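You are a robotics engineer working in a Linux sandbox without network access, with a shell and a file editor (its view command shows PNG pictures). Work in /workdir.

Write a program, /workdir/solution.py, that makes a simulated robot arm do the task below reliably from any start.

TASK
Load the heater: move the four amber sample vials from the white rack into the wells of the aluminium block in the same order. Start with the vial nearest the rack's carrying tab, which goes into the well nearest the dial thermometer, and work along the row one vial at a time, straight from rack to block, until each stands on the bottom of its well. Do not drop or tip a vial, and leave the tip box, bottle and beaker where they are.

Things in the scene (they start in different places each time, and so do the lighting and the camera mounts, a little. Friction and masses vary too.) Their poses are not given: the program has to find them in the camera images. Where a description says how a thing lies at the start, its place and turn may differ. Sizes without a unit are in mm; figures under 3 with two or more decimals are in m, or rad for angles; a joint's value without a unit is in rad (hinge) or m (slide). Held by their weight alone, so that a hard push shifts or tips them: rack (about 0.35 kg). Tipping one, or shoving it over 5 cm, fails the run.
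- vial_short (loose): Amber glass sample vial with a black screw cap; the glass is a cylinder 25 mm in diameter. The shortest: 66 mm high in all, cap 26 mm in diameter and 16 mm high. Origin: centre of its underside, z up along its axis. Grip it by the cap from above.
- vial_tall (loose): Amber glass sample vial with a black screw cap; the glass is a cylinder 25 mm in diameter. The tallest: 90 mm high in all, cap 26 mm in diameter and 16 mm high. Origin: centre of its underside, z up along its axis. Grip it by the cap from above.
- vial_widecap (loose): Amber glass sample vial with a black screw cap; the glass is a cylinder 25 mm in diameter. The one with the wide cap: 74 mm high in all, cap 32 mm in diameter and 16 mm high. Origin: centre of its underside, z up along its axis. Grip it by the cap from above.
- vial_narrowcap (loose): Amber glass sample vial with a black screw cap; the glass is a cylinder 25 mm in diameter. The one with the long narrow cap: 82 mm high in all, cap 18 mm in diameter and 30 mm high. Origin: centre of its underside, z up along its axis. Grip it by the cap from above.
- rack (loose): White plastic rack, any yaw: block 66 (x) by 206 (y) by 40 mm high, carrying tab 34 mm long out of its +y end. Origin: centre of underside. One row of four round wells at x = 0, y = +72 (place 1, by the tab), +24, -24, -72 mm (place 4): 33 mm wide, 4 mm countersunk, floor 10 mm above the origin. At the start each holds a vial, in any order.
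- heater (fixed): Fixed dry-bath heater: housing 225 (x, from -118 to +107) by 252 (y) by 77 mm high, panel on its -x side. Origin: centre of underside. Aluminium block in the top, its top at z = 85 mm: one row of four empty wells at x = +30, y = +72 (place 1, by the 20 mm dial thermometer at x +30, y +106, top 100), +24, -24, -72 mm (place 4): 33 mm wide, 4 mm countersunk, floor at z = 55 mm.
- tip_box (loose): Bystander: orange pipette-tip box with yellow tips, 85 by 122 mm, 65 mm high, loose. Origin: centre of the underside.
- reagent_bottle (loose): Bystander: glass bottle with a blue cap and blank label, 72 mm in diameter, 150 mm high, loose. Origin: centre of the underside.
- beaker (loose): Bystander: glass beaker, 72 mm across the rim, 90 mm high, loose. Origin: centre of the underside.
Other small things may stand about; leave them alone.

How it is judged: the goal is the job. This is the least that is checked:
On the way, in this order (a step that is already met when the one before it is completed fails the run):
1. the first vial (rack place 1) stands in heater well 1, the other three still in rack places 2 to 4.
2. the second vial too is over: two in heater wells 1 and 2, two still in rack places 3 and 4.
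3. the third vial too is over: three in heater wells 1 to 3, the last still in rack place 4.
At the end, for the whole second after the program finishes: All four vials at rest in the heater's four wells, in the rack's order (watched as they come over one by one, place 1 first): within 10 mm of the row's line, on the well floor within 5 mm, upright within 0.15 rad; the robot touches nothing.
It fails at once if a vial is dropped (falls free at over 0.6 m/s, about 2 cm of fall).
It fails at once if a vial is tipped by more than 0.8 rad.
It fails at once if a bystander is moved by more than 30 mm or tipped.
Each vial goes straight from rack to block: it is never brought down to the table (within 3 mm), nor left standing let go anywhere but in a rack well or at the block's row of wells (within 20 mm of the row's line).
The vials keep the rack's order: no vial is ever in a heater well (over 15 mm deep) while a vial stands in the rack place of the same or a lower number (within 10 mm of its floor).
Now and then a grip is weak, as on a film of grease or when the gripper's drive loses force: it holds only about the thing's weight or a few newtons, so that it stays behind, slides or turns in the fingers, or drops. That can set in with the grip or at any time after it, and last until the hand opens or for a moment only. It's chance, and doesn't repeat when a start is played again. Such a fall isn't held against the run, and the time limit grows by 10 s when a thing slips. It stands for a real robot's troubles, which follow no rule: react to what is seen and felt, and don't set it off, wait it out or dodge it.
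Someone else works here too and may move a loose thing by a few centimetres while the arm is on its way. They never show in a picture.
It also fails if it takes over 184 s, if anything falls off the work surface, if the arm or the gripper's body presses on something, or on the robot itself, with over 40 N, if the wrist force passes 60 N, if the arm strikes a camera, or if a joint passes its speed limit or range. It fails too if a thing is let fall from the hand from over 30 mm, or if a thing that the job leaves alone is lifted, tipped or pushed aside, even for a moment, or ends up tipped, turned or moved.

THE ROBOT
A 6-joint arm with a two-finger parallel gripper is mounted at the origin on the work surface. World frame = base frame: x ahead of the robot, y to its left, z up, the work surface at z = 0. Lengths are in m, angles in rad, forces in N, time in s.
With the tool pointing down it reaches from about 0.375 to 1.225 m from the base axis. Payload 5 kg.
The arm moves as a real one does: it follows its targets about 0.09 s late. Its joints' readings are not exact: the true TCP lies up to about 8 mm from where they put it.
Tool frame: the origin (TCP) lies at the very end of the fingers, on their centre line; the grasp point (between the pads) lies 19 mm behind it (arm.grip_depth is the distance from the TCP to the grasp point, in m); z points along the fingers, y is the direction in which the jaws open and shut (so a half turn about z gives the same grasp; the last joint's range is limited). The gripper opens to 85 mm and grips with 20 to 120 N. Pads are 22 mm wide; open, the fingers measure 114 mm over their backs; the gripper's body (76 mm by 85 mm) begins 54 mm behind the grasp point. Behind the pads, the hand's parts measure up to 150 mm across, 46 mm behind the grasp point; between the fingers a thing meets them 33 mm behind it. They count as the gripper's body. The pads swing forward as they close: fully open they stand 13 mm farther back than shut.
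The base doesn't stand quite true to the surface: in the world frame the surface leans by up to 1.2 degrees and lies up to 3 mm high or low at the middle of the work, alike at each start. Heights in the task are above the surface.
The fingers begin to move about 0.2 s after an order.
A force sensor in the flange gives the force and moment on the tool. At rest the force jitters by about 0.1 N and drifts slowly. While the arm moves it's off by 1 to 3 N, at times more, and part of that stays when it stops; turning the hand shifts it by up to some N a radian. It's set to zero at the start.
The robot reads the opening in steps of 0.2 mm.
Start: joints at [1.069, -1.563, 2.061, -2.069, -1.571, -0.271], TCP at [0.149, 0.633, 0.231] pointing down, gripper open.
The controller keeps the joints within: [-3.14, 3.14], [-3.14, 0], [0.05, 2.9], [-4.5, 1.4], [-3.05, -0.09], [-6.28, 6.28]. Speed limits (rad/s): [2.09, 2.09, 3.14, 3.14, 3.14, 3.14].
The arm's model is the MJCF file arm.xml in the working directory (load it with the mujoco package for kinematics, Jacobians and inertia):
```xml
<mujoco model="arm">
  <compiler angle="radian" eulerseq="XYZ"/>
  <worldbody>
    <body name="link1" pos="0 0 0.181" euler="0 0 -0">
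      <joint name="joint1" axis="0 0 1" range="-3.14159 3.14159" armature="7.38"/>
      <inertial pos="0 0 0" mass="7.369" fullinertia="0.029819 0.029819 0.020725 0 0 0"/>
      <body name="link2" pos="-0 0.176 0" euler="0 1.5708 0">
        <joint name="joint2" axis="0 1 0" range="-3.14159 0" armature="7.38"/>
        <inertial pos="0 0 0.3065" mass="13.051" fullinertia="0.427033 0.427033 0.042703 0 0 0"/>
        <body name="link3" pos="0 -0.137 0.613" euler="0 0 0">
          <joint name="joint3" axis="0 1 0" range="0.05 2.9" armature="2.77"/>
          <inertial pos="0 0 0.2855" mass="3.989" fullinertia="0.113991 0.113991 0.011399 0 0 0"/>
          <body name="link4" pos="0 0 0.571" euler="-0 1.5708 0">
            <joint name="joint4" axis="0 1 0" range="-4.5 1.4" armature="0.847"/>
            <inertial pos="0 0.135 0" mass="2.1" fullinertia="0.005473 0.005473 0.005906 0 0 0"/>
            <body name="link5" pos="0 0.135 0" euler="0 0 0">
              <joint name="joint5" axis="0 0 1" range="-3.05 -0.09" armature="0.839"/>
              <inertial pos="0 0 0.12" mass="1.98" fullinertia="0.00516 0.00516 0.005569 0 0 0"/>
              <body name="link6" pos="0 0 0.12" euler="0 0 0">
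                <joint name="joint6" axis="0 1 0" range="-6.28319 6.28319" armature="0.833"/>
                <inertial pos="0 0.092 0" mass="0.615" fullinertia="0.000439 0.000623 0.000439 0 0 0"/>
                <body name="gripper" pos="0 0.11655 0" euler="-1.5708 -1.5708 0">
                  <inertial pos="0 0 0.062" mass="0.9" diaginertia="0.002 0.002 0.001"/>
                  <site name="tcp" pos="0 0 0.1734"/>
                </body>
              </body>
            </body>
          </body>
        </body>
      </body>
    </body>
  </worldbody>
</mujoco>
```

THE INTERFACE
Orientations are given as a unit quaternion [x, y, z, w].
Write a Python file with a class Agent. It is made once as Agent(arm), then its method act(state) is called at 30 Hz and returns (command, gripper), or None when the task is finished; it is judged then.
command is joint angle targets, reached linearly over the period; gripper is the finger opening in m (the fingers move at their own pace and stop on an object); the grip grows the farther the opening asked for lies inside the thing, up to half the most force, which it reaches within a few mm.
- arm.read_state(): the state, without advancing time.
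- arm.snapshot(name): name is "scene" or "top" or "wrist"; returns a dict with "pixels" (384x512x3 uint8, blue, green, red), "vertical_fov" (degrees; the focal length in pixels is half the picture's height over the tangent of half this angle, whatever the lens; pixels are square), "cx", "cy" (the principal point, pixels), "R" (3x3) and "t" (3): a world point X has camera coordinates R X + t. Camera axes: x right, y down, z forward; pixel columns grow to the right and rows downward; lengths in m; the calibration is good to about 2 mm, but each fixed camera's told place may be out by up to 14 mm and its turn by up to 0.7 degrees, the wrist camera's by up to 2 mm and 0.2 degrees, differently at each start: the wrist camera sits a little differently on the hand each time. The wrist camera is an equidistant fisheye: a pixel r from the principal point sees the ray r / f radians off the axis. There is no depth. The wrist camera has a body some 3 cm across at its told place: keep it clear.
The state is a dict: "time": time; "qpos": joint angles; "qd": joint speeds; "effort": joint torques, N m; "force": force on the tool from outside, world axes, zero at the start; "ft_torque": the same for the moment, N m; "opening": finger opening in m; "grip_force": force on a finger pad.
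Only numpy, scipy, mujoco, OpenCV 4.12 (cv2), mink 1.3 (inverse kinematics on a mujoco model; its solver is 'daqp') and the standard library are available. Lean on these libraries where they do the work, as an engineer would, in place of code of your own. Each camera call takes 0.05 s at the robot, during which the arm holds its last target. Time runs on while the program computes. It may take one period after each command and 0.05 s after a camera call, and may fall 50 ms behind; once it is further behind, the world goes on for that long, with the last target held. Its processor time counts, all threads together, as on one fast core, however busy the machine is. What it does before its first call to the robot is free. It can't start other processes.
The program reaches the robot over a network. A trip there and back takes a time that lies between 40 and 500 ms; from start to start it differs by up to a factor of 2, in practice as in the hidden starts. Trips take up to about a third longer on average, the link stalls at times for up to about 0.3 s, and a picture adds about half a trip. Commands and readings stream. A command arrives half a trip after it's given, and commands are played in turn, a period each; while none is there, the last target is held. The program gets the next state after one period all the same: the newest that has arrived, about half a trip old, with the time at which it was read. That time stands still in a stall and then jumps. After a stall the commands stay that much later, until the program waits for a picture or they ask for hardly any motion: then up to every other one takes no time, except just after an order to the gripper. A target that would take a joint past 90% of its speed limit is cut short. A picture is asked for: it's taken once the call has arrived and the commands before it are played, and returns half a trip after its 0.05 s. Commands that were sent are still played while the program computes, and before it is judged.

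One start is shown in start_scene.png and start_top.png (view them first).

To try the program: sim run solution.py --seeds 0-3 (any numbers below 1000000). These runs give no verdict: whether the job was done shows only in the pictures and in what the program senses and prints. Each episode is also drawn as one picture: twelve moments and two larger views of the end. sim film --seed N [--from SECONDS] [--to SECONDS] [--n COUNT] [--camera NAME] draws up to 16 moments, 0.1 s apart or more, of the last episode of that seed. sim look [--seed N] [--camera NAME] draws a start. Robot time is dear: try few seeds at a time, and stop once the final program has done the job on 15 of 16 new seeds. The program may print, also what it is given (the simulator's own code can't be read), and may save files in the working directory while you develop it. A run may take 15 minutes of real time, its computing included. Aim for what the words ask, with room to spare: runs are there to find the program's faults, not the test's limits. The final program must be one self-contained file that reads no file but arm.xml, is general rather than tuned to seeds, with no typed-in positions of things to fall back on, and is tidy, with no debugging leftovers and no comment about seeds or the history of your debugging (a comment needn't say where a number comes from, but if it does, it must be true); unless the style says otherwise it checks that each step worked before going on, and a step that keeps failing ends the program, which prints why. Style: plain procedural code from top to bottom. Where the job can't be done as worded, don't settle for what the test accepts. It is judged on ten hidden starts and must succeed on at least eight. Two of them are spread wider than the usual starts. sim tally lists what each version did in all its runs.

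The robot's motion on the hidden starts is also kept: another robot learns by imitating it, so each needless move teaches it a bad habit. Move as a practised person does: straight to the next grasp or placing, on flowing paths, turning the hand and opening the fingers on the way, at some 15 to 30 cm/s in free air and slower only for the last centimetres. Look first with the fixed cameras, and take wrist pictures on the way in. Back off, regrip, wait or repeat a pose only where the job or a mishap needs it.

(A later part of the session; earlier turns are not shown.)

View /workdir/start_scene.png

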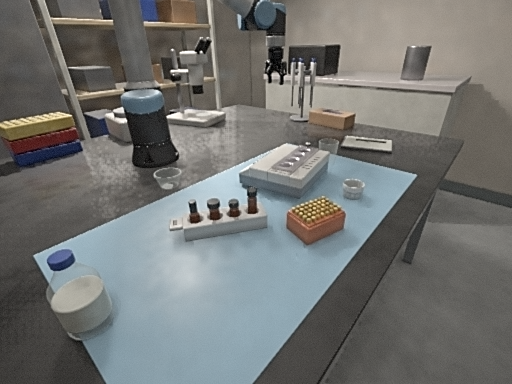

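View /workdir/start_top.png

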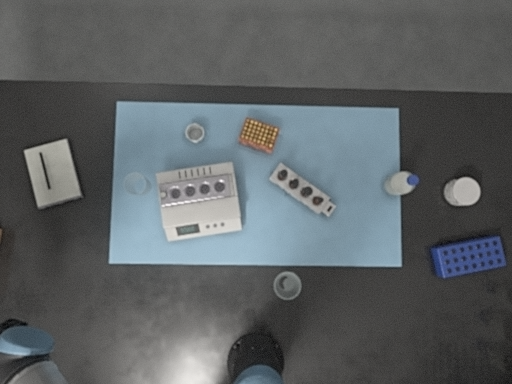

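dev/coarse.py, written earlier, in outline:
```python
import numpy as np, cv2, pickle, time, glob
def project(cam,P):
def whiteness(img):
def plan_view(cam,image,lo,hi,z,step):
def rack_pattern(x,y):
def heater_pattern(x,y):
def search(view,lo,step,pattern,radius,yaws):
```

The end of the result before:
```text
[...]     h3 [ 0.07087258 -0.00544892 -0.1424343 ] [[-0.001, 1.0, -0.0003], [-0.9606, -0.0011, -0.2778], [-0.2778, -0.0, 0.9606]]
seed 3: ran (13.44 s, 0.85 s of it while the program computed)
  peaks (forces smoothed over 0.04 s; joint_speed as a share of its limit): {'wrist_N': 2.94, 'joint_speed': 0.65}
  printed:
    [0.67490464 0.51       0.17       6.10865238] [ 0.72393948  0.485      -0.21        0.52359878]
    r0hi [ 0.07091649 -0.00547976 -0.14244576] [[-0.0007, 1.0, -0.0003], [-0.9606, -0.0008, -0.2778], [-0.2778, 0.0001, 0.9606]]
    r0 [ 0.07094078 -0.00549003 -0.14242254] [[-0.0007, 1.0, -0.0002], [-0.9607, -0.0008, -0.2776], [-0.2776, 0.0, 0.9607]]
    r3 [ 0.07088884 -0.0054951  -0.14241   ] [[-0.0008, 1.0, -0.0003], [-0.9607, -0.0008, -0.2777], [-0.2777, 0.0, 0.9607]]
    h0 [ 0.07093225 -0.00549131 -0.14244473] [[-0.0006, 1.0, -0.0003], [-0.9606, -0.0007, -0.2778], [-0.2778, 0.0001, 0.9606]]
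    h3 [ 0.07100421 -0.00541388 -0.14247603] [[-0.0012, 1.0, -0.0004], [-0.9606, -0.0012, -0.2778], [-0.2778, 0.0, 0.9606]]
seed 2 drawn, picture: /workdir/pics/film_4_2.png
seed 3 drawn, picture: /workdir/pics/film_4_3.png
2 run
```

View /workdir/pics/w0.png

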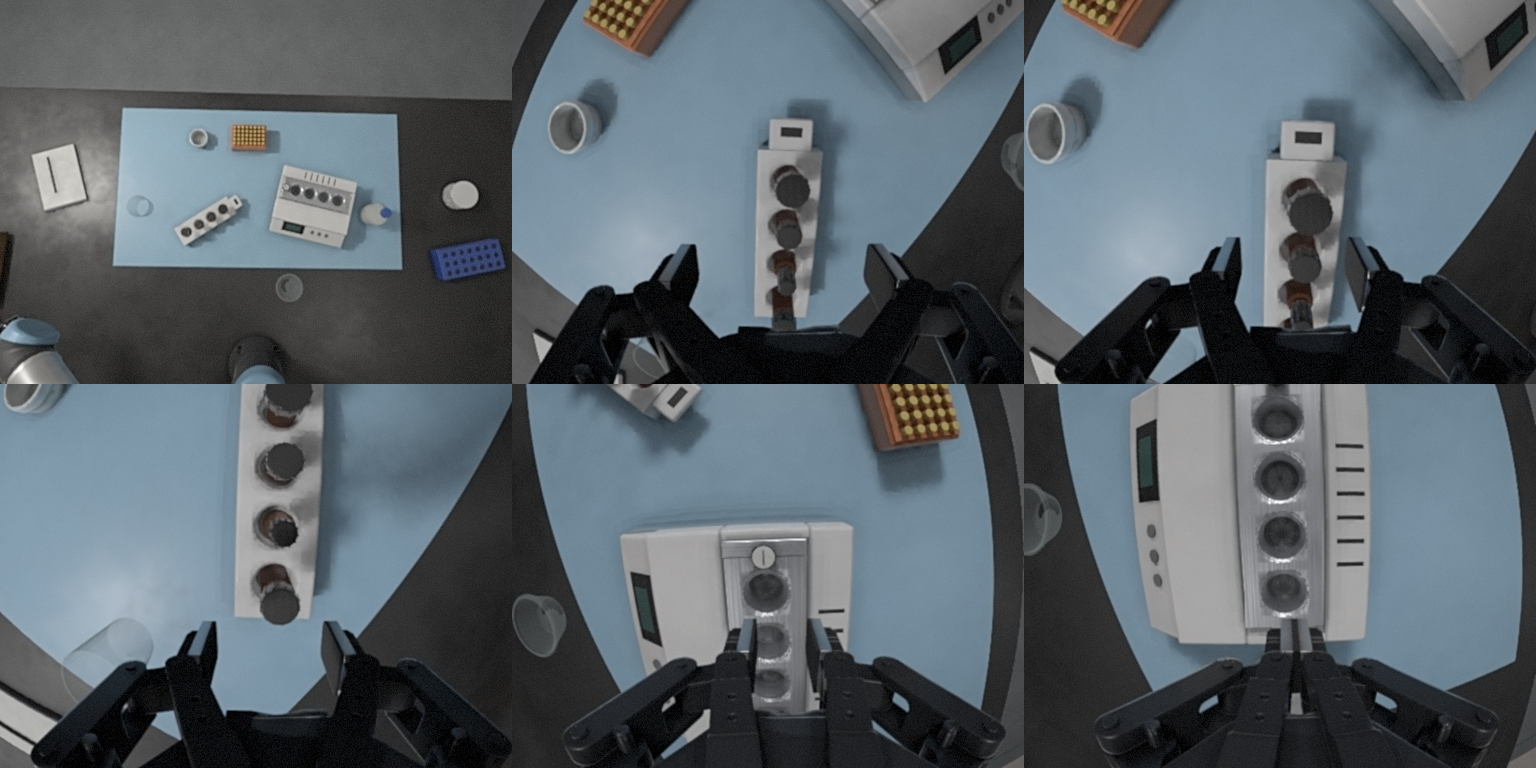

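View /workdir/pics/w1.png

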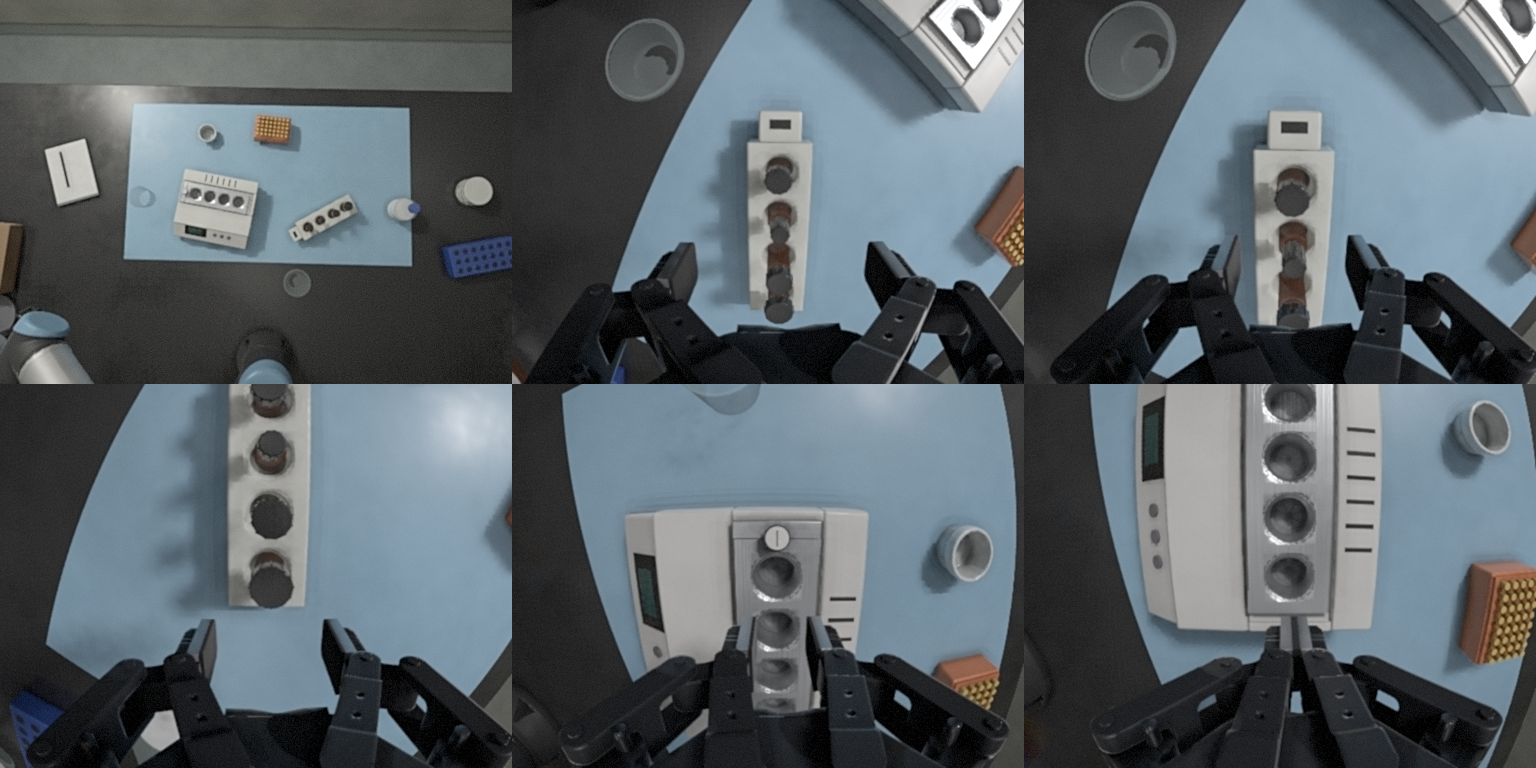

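```bash
cd /workdir; python -c "
import pickle,cv2,numpy as np
rows=[]
for n in (0,1):
  L=pickle.load(open(f'data/p1_{n}.pkl','rb'))
  rows.append(np.hstack([cv2.resize(L[i][1]['pixels'][y:y+240,205:335],None,fx=3.6,fy=3.6,interpolation=cv2.INTER_CUBIC) for i,y in ((2,100),(3,10),(4,110),(5,10))]))
im=np.vstack(rows)
cv2.imwrite('pics/z.png',(255*(im/255.)**.75).astype(np.uint8))
"
```

View /workdir/pics/z.png

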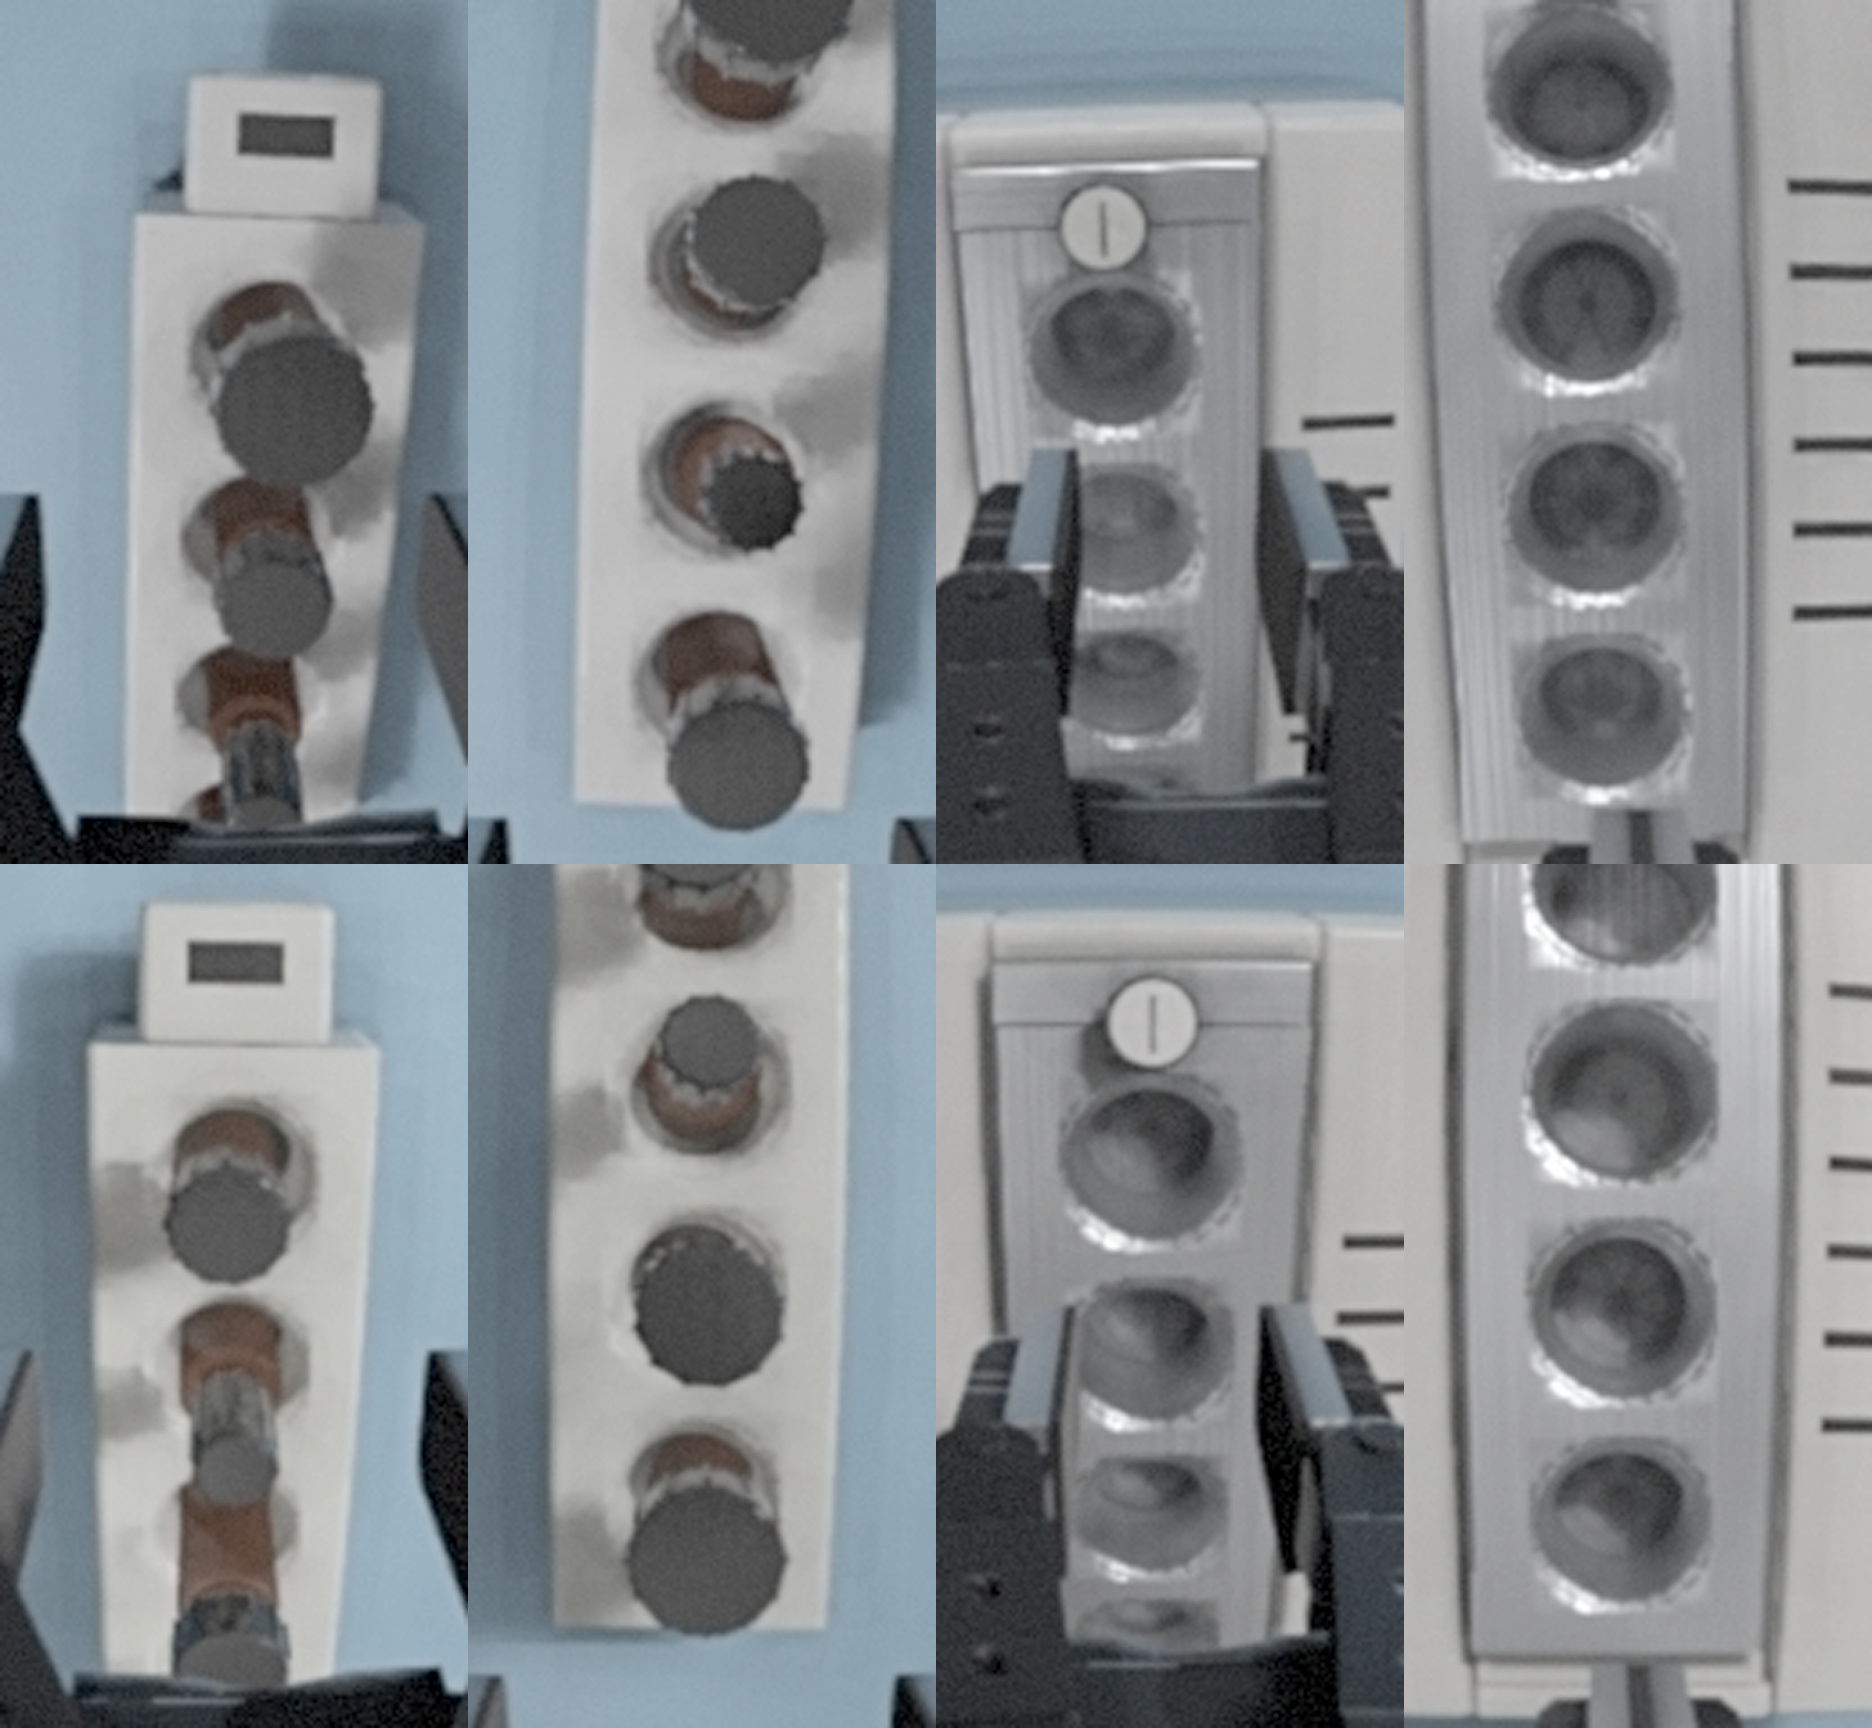

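```bash
cd /workdir; cat > dev/fit0.py <<'E'
import numpy as np, cv2, pickle, sys
from scipy.spatial.transform import Rotation as Rot
from scipy.optimize import least_squares
from scipy.ndimage import map_coordinates
sys.path.insert(0,'dev'); from coarse import find, WELL_Y
def project(cam,P):
    X=P@cam['R'].T+cam['t']; f=192/np.tan(np.radians(cam['vertical_fov'])/2)
    r=np.hypot(X[...,:1],X[...,1:2])+1e-12
    return X[...,:2]/r*np.arctan2(r,X[...,2:])*f+[cam['cx'],cam['cy']]
def W(p,P): return P@(Rot.from_rotvec([p[4],p[5],0])*Rot.from_rotvec([0,0,p[3]])).as_matrix().T+p[:3]
def circ(x,y,z,r,n=36):
    a=np.arange(n)*2*np.pi/n; N=np.c_[np.cos(a),np.sin(a),0*a]; return np.c_[[x,y,z]+r*N,N]
def line(a,b,n,k): return np.c_[np.linspace(a,b,k),np.tile(n,(k,1))]
def fit(cam,img,E,p,reach):
    p0=p.copy()
    for R in reach:
        u=project(cam,W(p,E[:,:3])); T=np.cross([0,0,1],E[:,3:6]); t=project(cam,W(p,E[:,:3]+1e-4*T))-u
        n=np.c_[t[:,1],-t[:,0]]; n/=np.linalg.norm(n,axis=1)[:,None]; n*=np.sign(((project(cam,W(p,E[:,:3]+1e-4*E[:,3:6]))-u)*n).sum(1))[:,None]
        s=np.arange(-R,R+.01,.25); q=u[:,None]+s[:,None]*n[:,None]
        S=lambda q: map_coordinates(img,[q[...,1],q[...,0]],order=1,mode='nearest')
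        g=S(q+.75*n[:,None])-S(q-.75*n[:,None]); i=g.argmax(1); ok=(g.max(1)>6)&(u[:,1]>3)&((u[:,1]<230)|((abs(u[:,0]-272)<HW)&(u[:,1]<315)))
        m=u+s[i,None]*n
        f=lambda p: np.r_[((project(cam,W(p,E[ok,:3]))-m[ok])*n[ok]).sum(1),(p[4:]-p0[4:])/.02]
        p=least_squares(f,p,loss='cauchy',f_scale=max(.5,R/6),x_scale=.001).x
    r=f(p); return p,m[ok],np.median(abs(r))
def rect(cam,p,z,xs,ys):
    y,x=np.meshgrid(np.arange(ys[1],ys[0],-.00025),np.arange(xs[0],xs[1],.00025),indexing='ij')
    im=cv2.remap(cam['pixels'],project(cam,W(p,np.stack([x,y,0*x+z],-1))).astype(np.float32),None,cv2.INTER_CUBIC)
    return im
RE=np.vstack([line([s*.033,-.1,.04],[s*.033,.1,.04],[-s,0,0],30) for s in (-1,1)]+[line([-.03,-.103,.04],[.03,-.103,.04],[0,1,0],14)]+[line([s*.024,.103,.04],[s*.031,.103,.04],[0,-1,0],5) for s in (-1,1)])
HE=np.vstack([circ(.03,w,.081,.0165) for w in WELL_Y]+[circ(.03,.106,.1,.01)*[1,1,1,-1,-1,1]])
out=[];outh=[]
for n in (0,1):
    L=pickle.load(open(f'data/p1_{n}.pkl','rb')); (h,_),(r,_)=find(L[0][1])
    for tag,cam,q,st in L[1:]:
        px=cv2.GaussianBlur(cam['pixels'].astype(np.float32),(0,0),.7)
        if tag[0]=='r':
            HW=45;p,m,e=fit(cam,2*px[...,2]-px[...,0],RE,np.array([r[1],r[2],0,r[3],0,0]),(20,10,5,3,2)); out.append(rect(cam,p,.04,(-.04,.04),(-.12,.15)))
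        else:
            HW=0;p,m,e=fit(cam,px[...,1],HE,np.array([h[1],h[2],0,h[3],0,0]),(14,10,5,3,2,2))
            if tag=='h3': outh.append(rect(cam,p,.077,(-.13,.12),(-.14,.14)))
        print(n,tag,p.round(4),len(m),round(e,2))
cv2.imwrite('pics/z.png',np.hstack(out));cv2.imwrite('pics/z2.png',np.hstack(outh))
E
python dev/fit0.py
```

View /workdir/pics/z.png

View /workdir/pics/z2.png

```text
0 r0hi [ 4.6640e-01  2.0920e-01  5.1000e-03  3.7122e+00 -2.0000e-04 -3.0000e-04] 56 0.18
0 r0 [4.8190e-01 1.8490e-01 4.9000e-03 3.7131e+00 5.0000e-03 1.3000e-03] 56 0.05
0 r3 [4.8070e-01 1.8630e-01 5.7000e-03 3.7139e+00 2.4000e-03 5.0000e-04] 66 0.03
0 h0 [ 5.2590e-01 -1.5250e-01  3.5200e-02  5.7434e+00  3.6400e-02  2.0000e-04] 54 0.44
0 h3 [ 5.4110e-01 -1.8270e-01  7.6000e-03  6.0448e+00  3.9700e-02 -3.0000e-04] 136 1.37
1 r0hi [ 0.4831 -0.202   0.0024  0.5111  0.0053 -0.0089] 77 0.02
1 r0 [ 4.829e-01 -2.021e-01  1.800e-03  5.103e-01  3.000e-04 -1.400e-03] 58 0.02
1 r3 [ 0.4833 -0.2028  0.0009  0.5096 -0.0023 -0.0027] 65 0.23
1 h0 [ 5.1050e-01  1.4170e-01  1.8100e-02  6.1209e+00 -3.6160e-01 -6.0000e-04] 59 0.24
1 h3 [ 0.5219  0.1868  0.0262  6.0803  0.1522 -0.1519] 117 1.03
```

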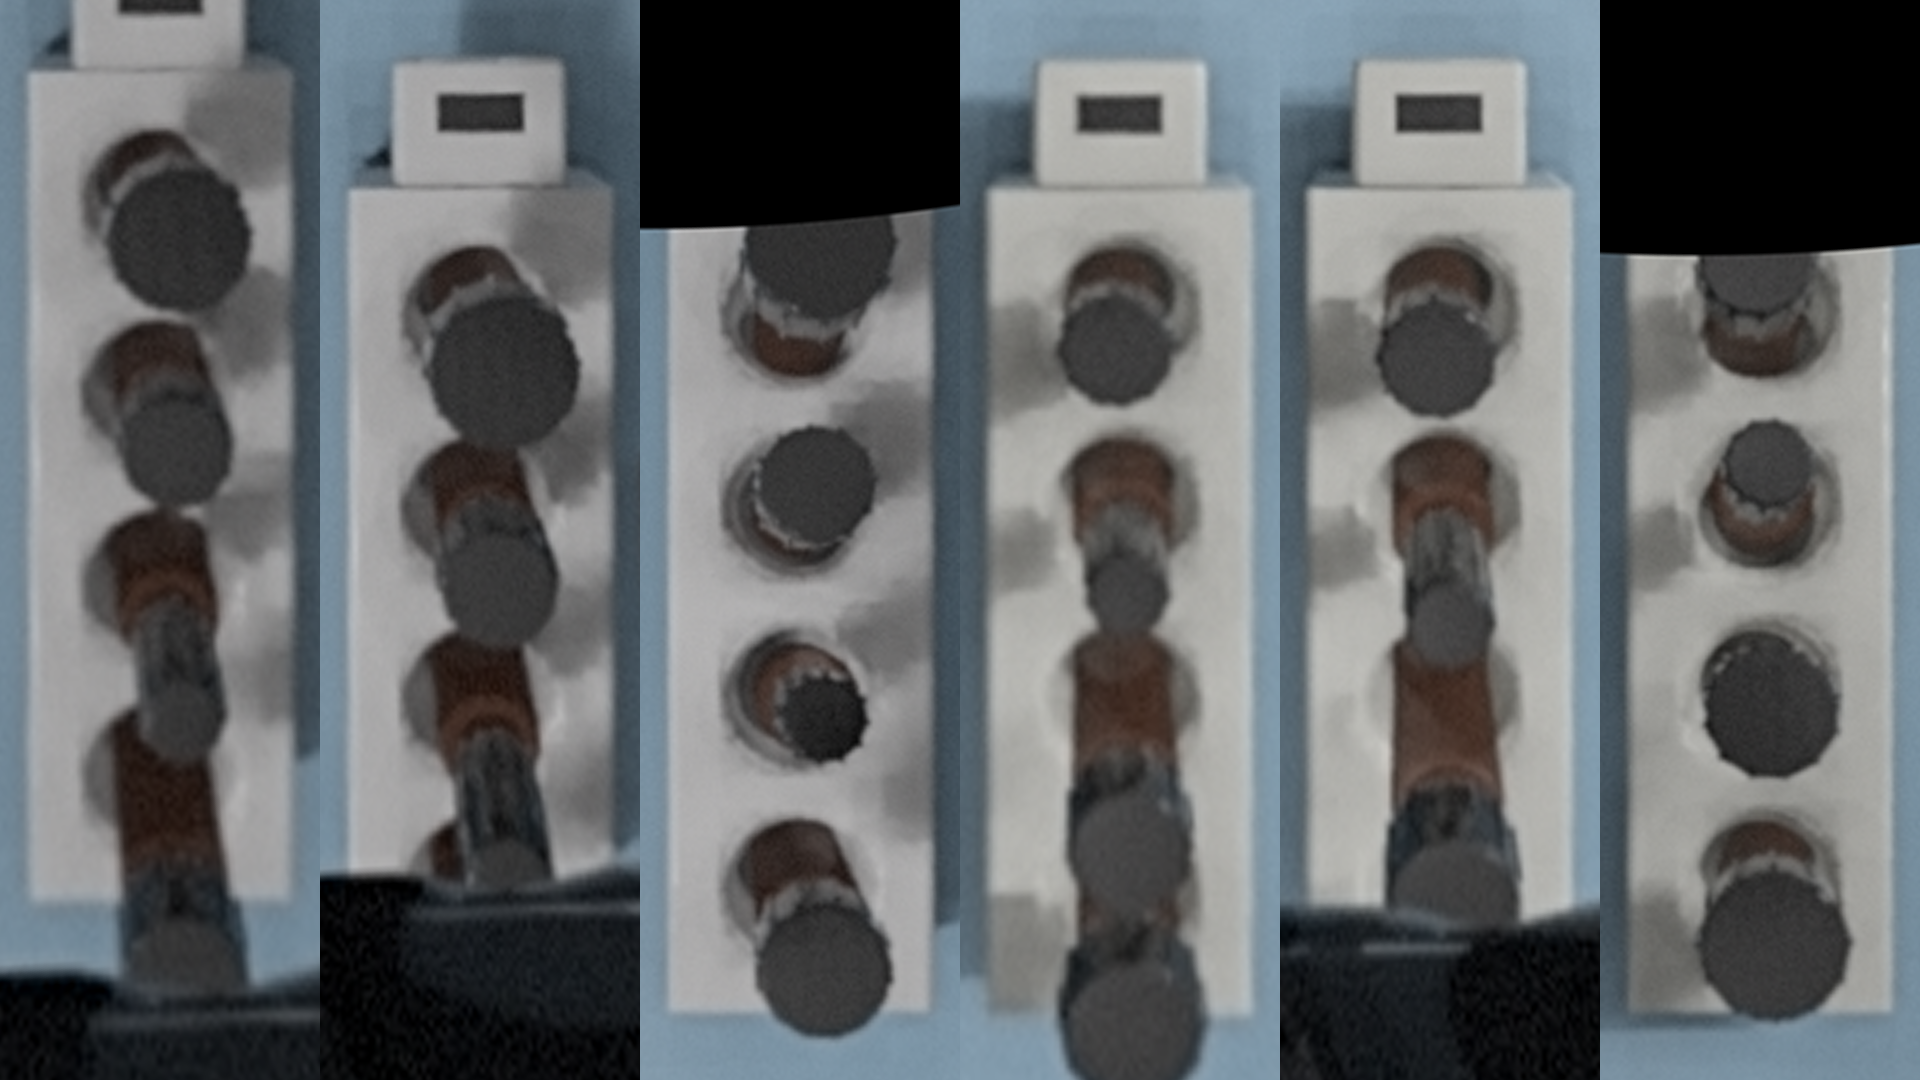

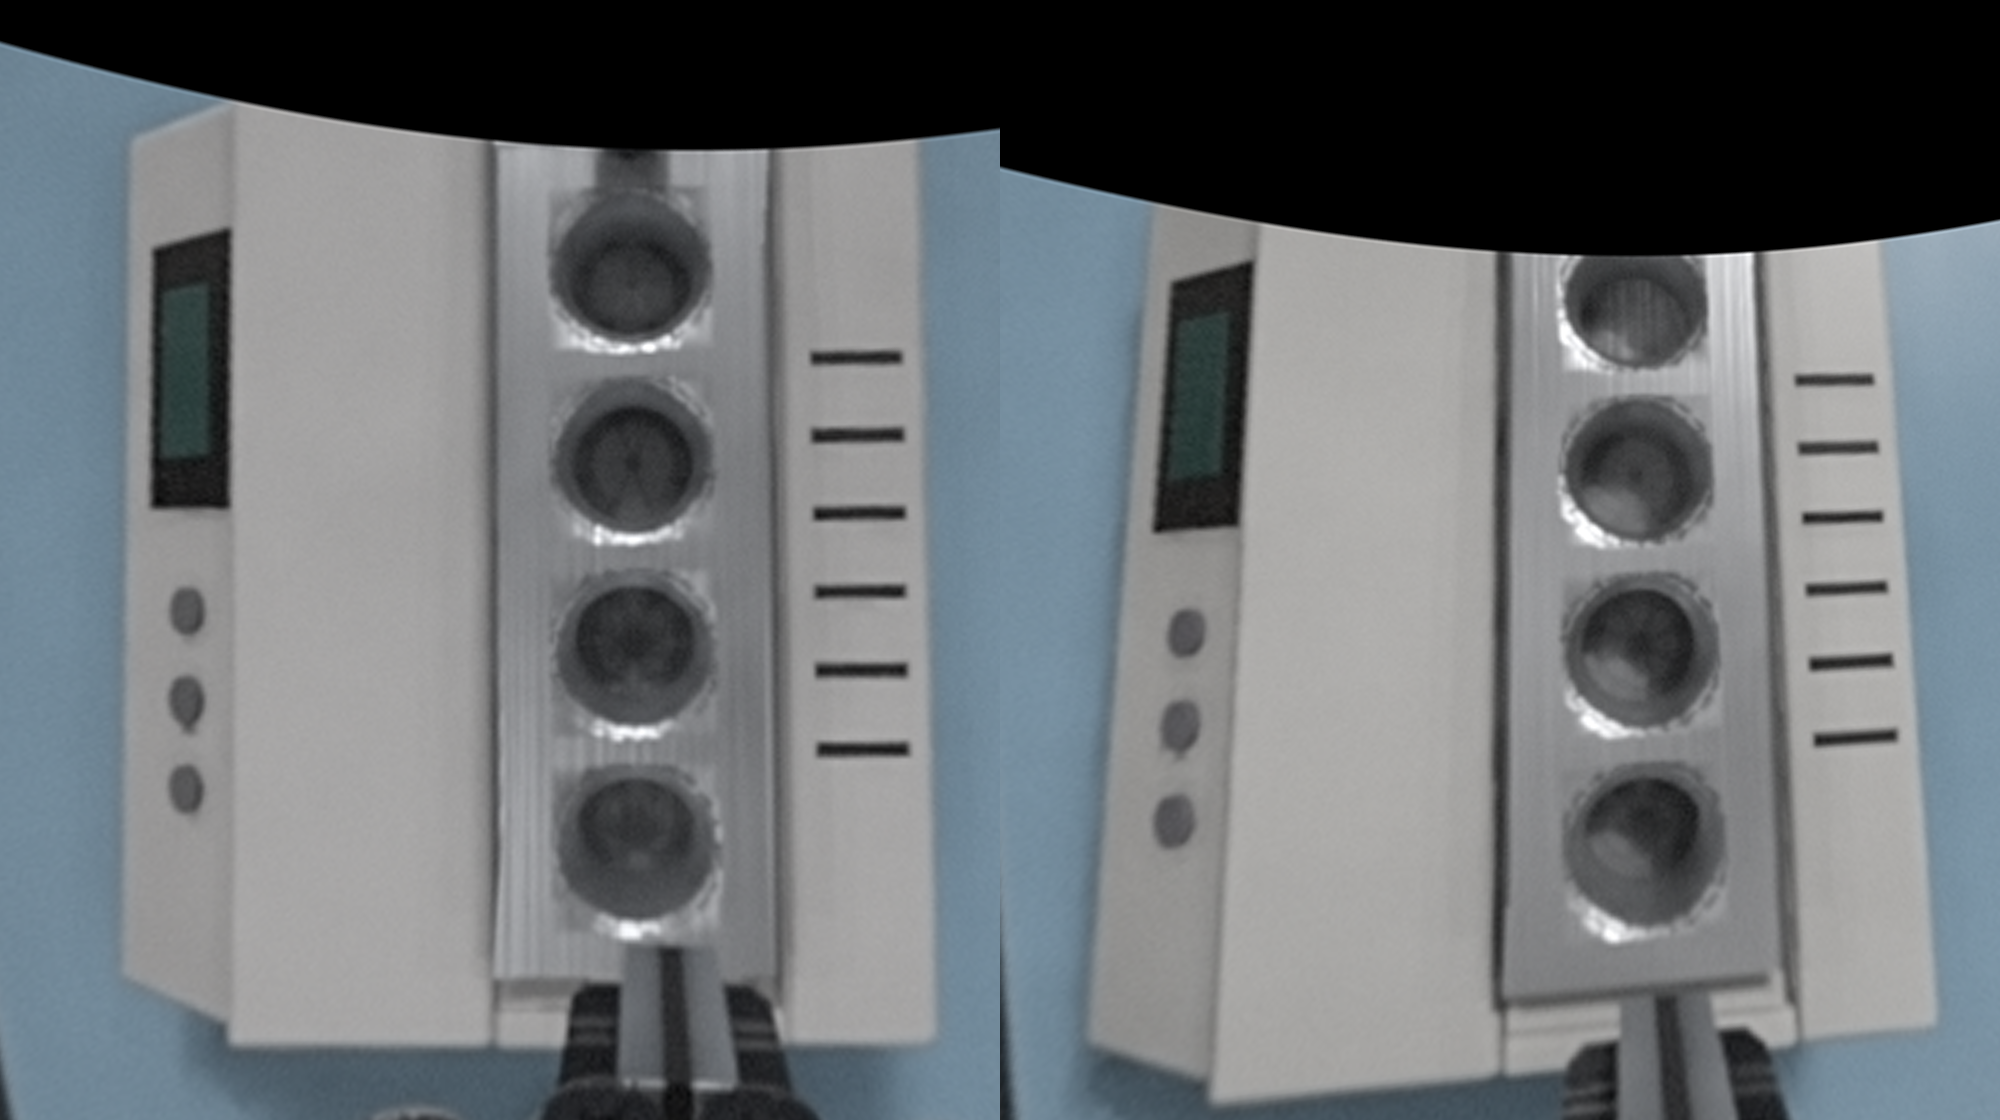

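```bash
cd /workdir; sed '/^out=\[\];/,$d' dev/fit0.py > dev/fit1.py; cat >> dev/fit1.py <<'E'
OUT=np.vstack([line([.107,-.12,.077],[.107,.12,.077],[-1,0,0],30)]+[line([a,s*.126,.077],[b,s*.126,.077],[0,-s,0],12) for s in (-1,1) for a,b in ((-.065,-.015),(.072,.102))])
V=np.vstack([line([.08,y+s*.0015,.077],[.094,y+s*.0015,.077],[0,s,0],5) for y in np.arange(-.05,.051,.02) for s in (-1,1)])
outh=[]
for n,p0 in ((0,[.541,-.181,0,6.04,0,0]),(1,[.513,.178,0,6.09,0,0])):
    L=pickle.load(open(f'data/p1_{n}.pkl','rb')); p=np.array(p0)
    for tag,cam,q,st in L[:3:-1]:
        px=cv2.GaussianBlur(cam['pixels'].astype(np.float32),(0,0),.7); HW=0; img=2*px[...,2]-px[...,0]
        p,m,e=fit(cam,img,np.vstack([OUT,V,V]),p,(12,8,5,3,2,2))
        if tag=='h0': p,m,e=fit(cam,img,np.vstack([OUT,V,V,circ(.03,.106,.1,.01)*[1,1,1,-1,-1,1]]),p,(4,3,2,2))
        print(n,tag,p.round(4),len(m),round(e,2))
        im=rect(cam,p,.077,(-.13,.12),(-.14,.14))
        for x in (-.07,.03,.075,.1,.107): cv2.line(im,(int((x+.13)*4000),0),(int((x+.13)*4000),1200),(0,0,255),1)
        for y in (-.126,.126): cv2.line(im,(0,int((.14-y)*4000)),(1000,int((.14-y)*4000)),(0,0,255),1)
        outh.append(im)
        g=cv2.cvtColor(im,cv2.COLOR_BGR2GRAY)
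        k,lab,stt,c=cv2.connectedComponentsWithStats((rect(cam,p,.077,(.07,.105),(-.06,.06))[...,1]<100).astype(np.uint8))
        for i in range(1,k):
            if stt[i,4]>200: print('  ',(70+stt[i,0]/4,70+(stt[i,0]+stt[i,2]-1)/4),round(60-c[i,1]/4,2),round(stt[i,4]/stt[i,2]/4,2))
        if tag=='h3':
            im=rect(cam,p,.083,(-.13,.12),(-.14,.14))
            for w in WELL_Y:
                for r in (66,82): cv2.circle(im,(640,int((.14-w)*4000)),r,(0,255,0),1)
            outh[-1][:,500:780]=im[:,500:780]
cv2.imwrite('pics/z2.png',np.vstack([np.hstack(outh[:2]),np.hstack(outh[2:])]))
E
python dev/fit1.py
```

View /workdir/pics/z2.png

```text
0 h3 [ 5.3760e-01 -1.8380e-01  1.3000e-03  6.0563e+00  4.2000e-03 -1.6000e-03] 145 0.23
   (np.float64(78.5), np.float64(101.75)) 50.0 3.17
   (np.float64(78.25), np.float64(101.75)) 30.03 3.43
   (np.float64(78.25), np.float64(101.75)) 10.0 3.23
   (np.float64(78.25), np.float64(101.25)) -9.99 3.14
   (np.float64(78.25), np.float64(101.5)) -29.99 3.26
   (np.float64(78.25), np.float64(101.25)) -49.97 3.2
0 h0 [ 0.5269 -0.1785  0.0251  6.0414 -0.0113  0.1374] 79 0.24
   (np.float64(78.0), np.float64(101.5)) 49.86 2.99
   (np.float64(70.0), np.float64(104.75)) -12.36 76.9
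1 h3 [ 5.0840e-01  1.7550e-01  6.9000e-03  6.1078e+00  6.1000e-03 -1.0000e-04] 144 0.06
   (np.float64(78.0), np.float64(101.0)) 49.99 2.68
   (np.float64(78.0), np.float64(101.0)) 29.92 2.85
   (np.float64(78.0), np.float64(101.0)) 9.95 2.64
   (np.float64(78.0), np.float64(101.0)) -9.98 2.7
   (np.float64(77.75), np.float64(101.0)) -30.01 2.97
   (np.float64(78.0), np.float64(101.0)) -49.99 2.75
1 h0 [5.0530e-01 1.7860e-01 1.3800e-02 6.1055e+00 5.8000e-03 2.6000e-02] 82 0.24
   (np.float64(78.0), np.float64(101.0)) 49.85 2.9
   (np.float64(78.0), np.float64(101.0)) 30.22 3.19
   (np.float64(70.0), np.float64(104.75)) -23.59 65.72
```

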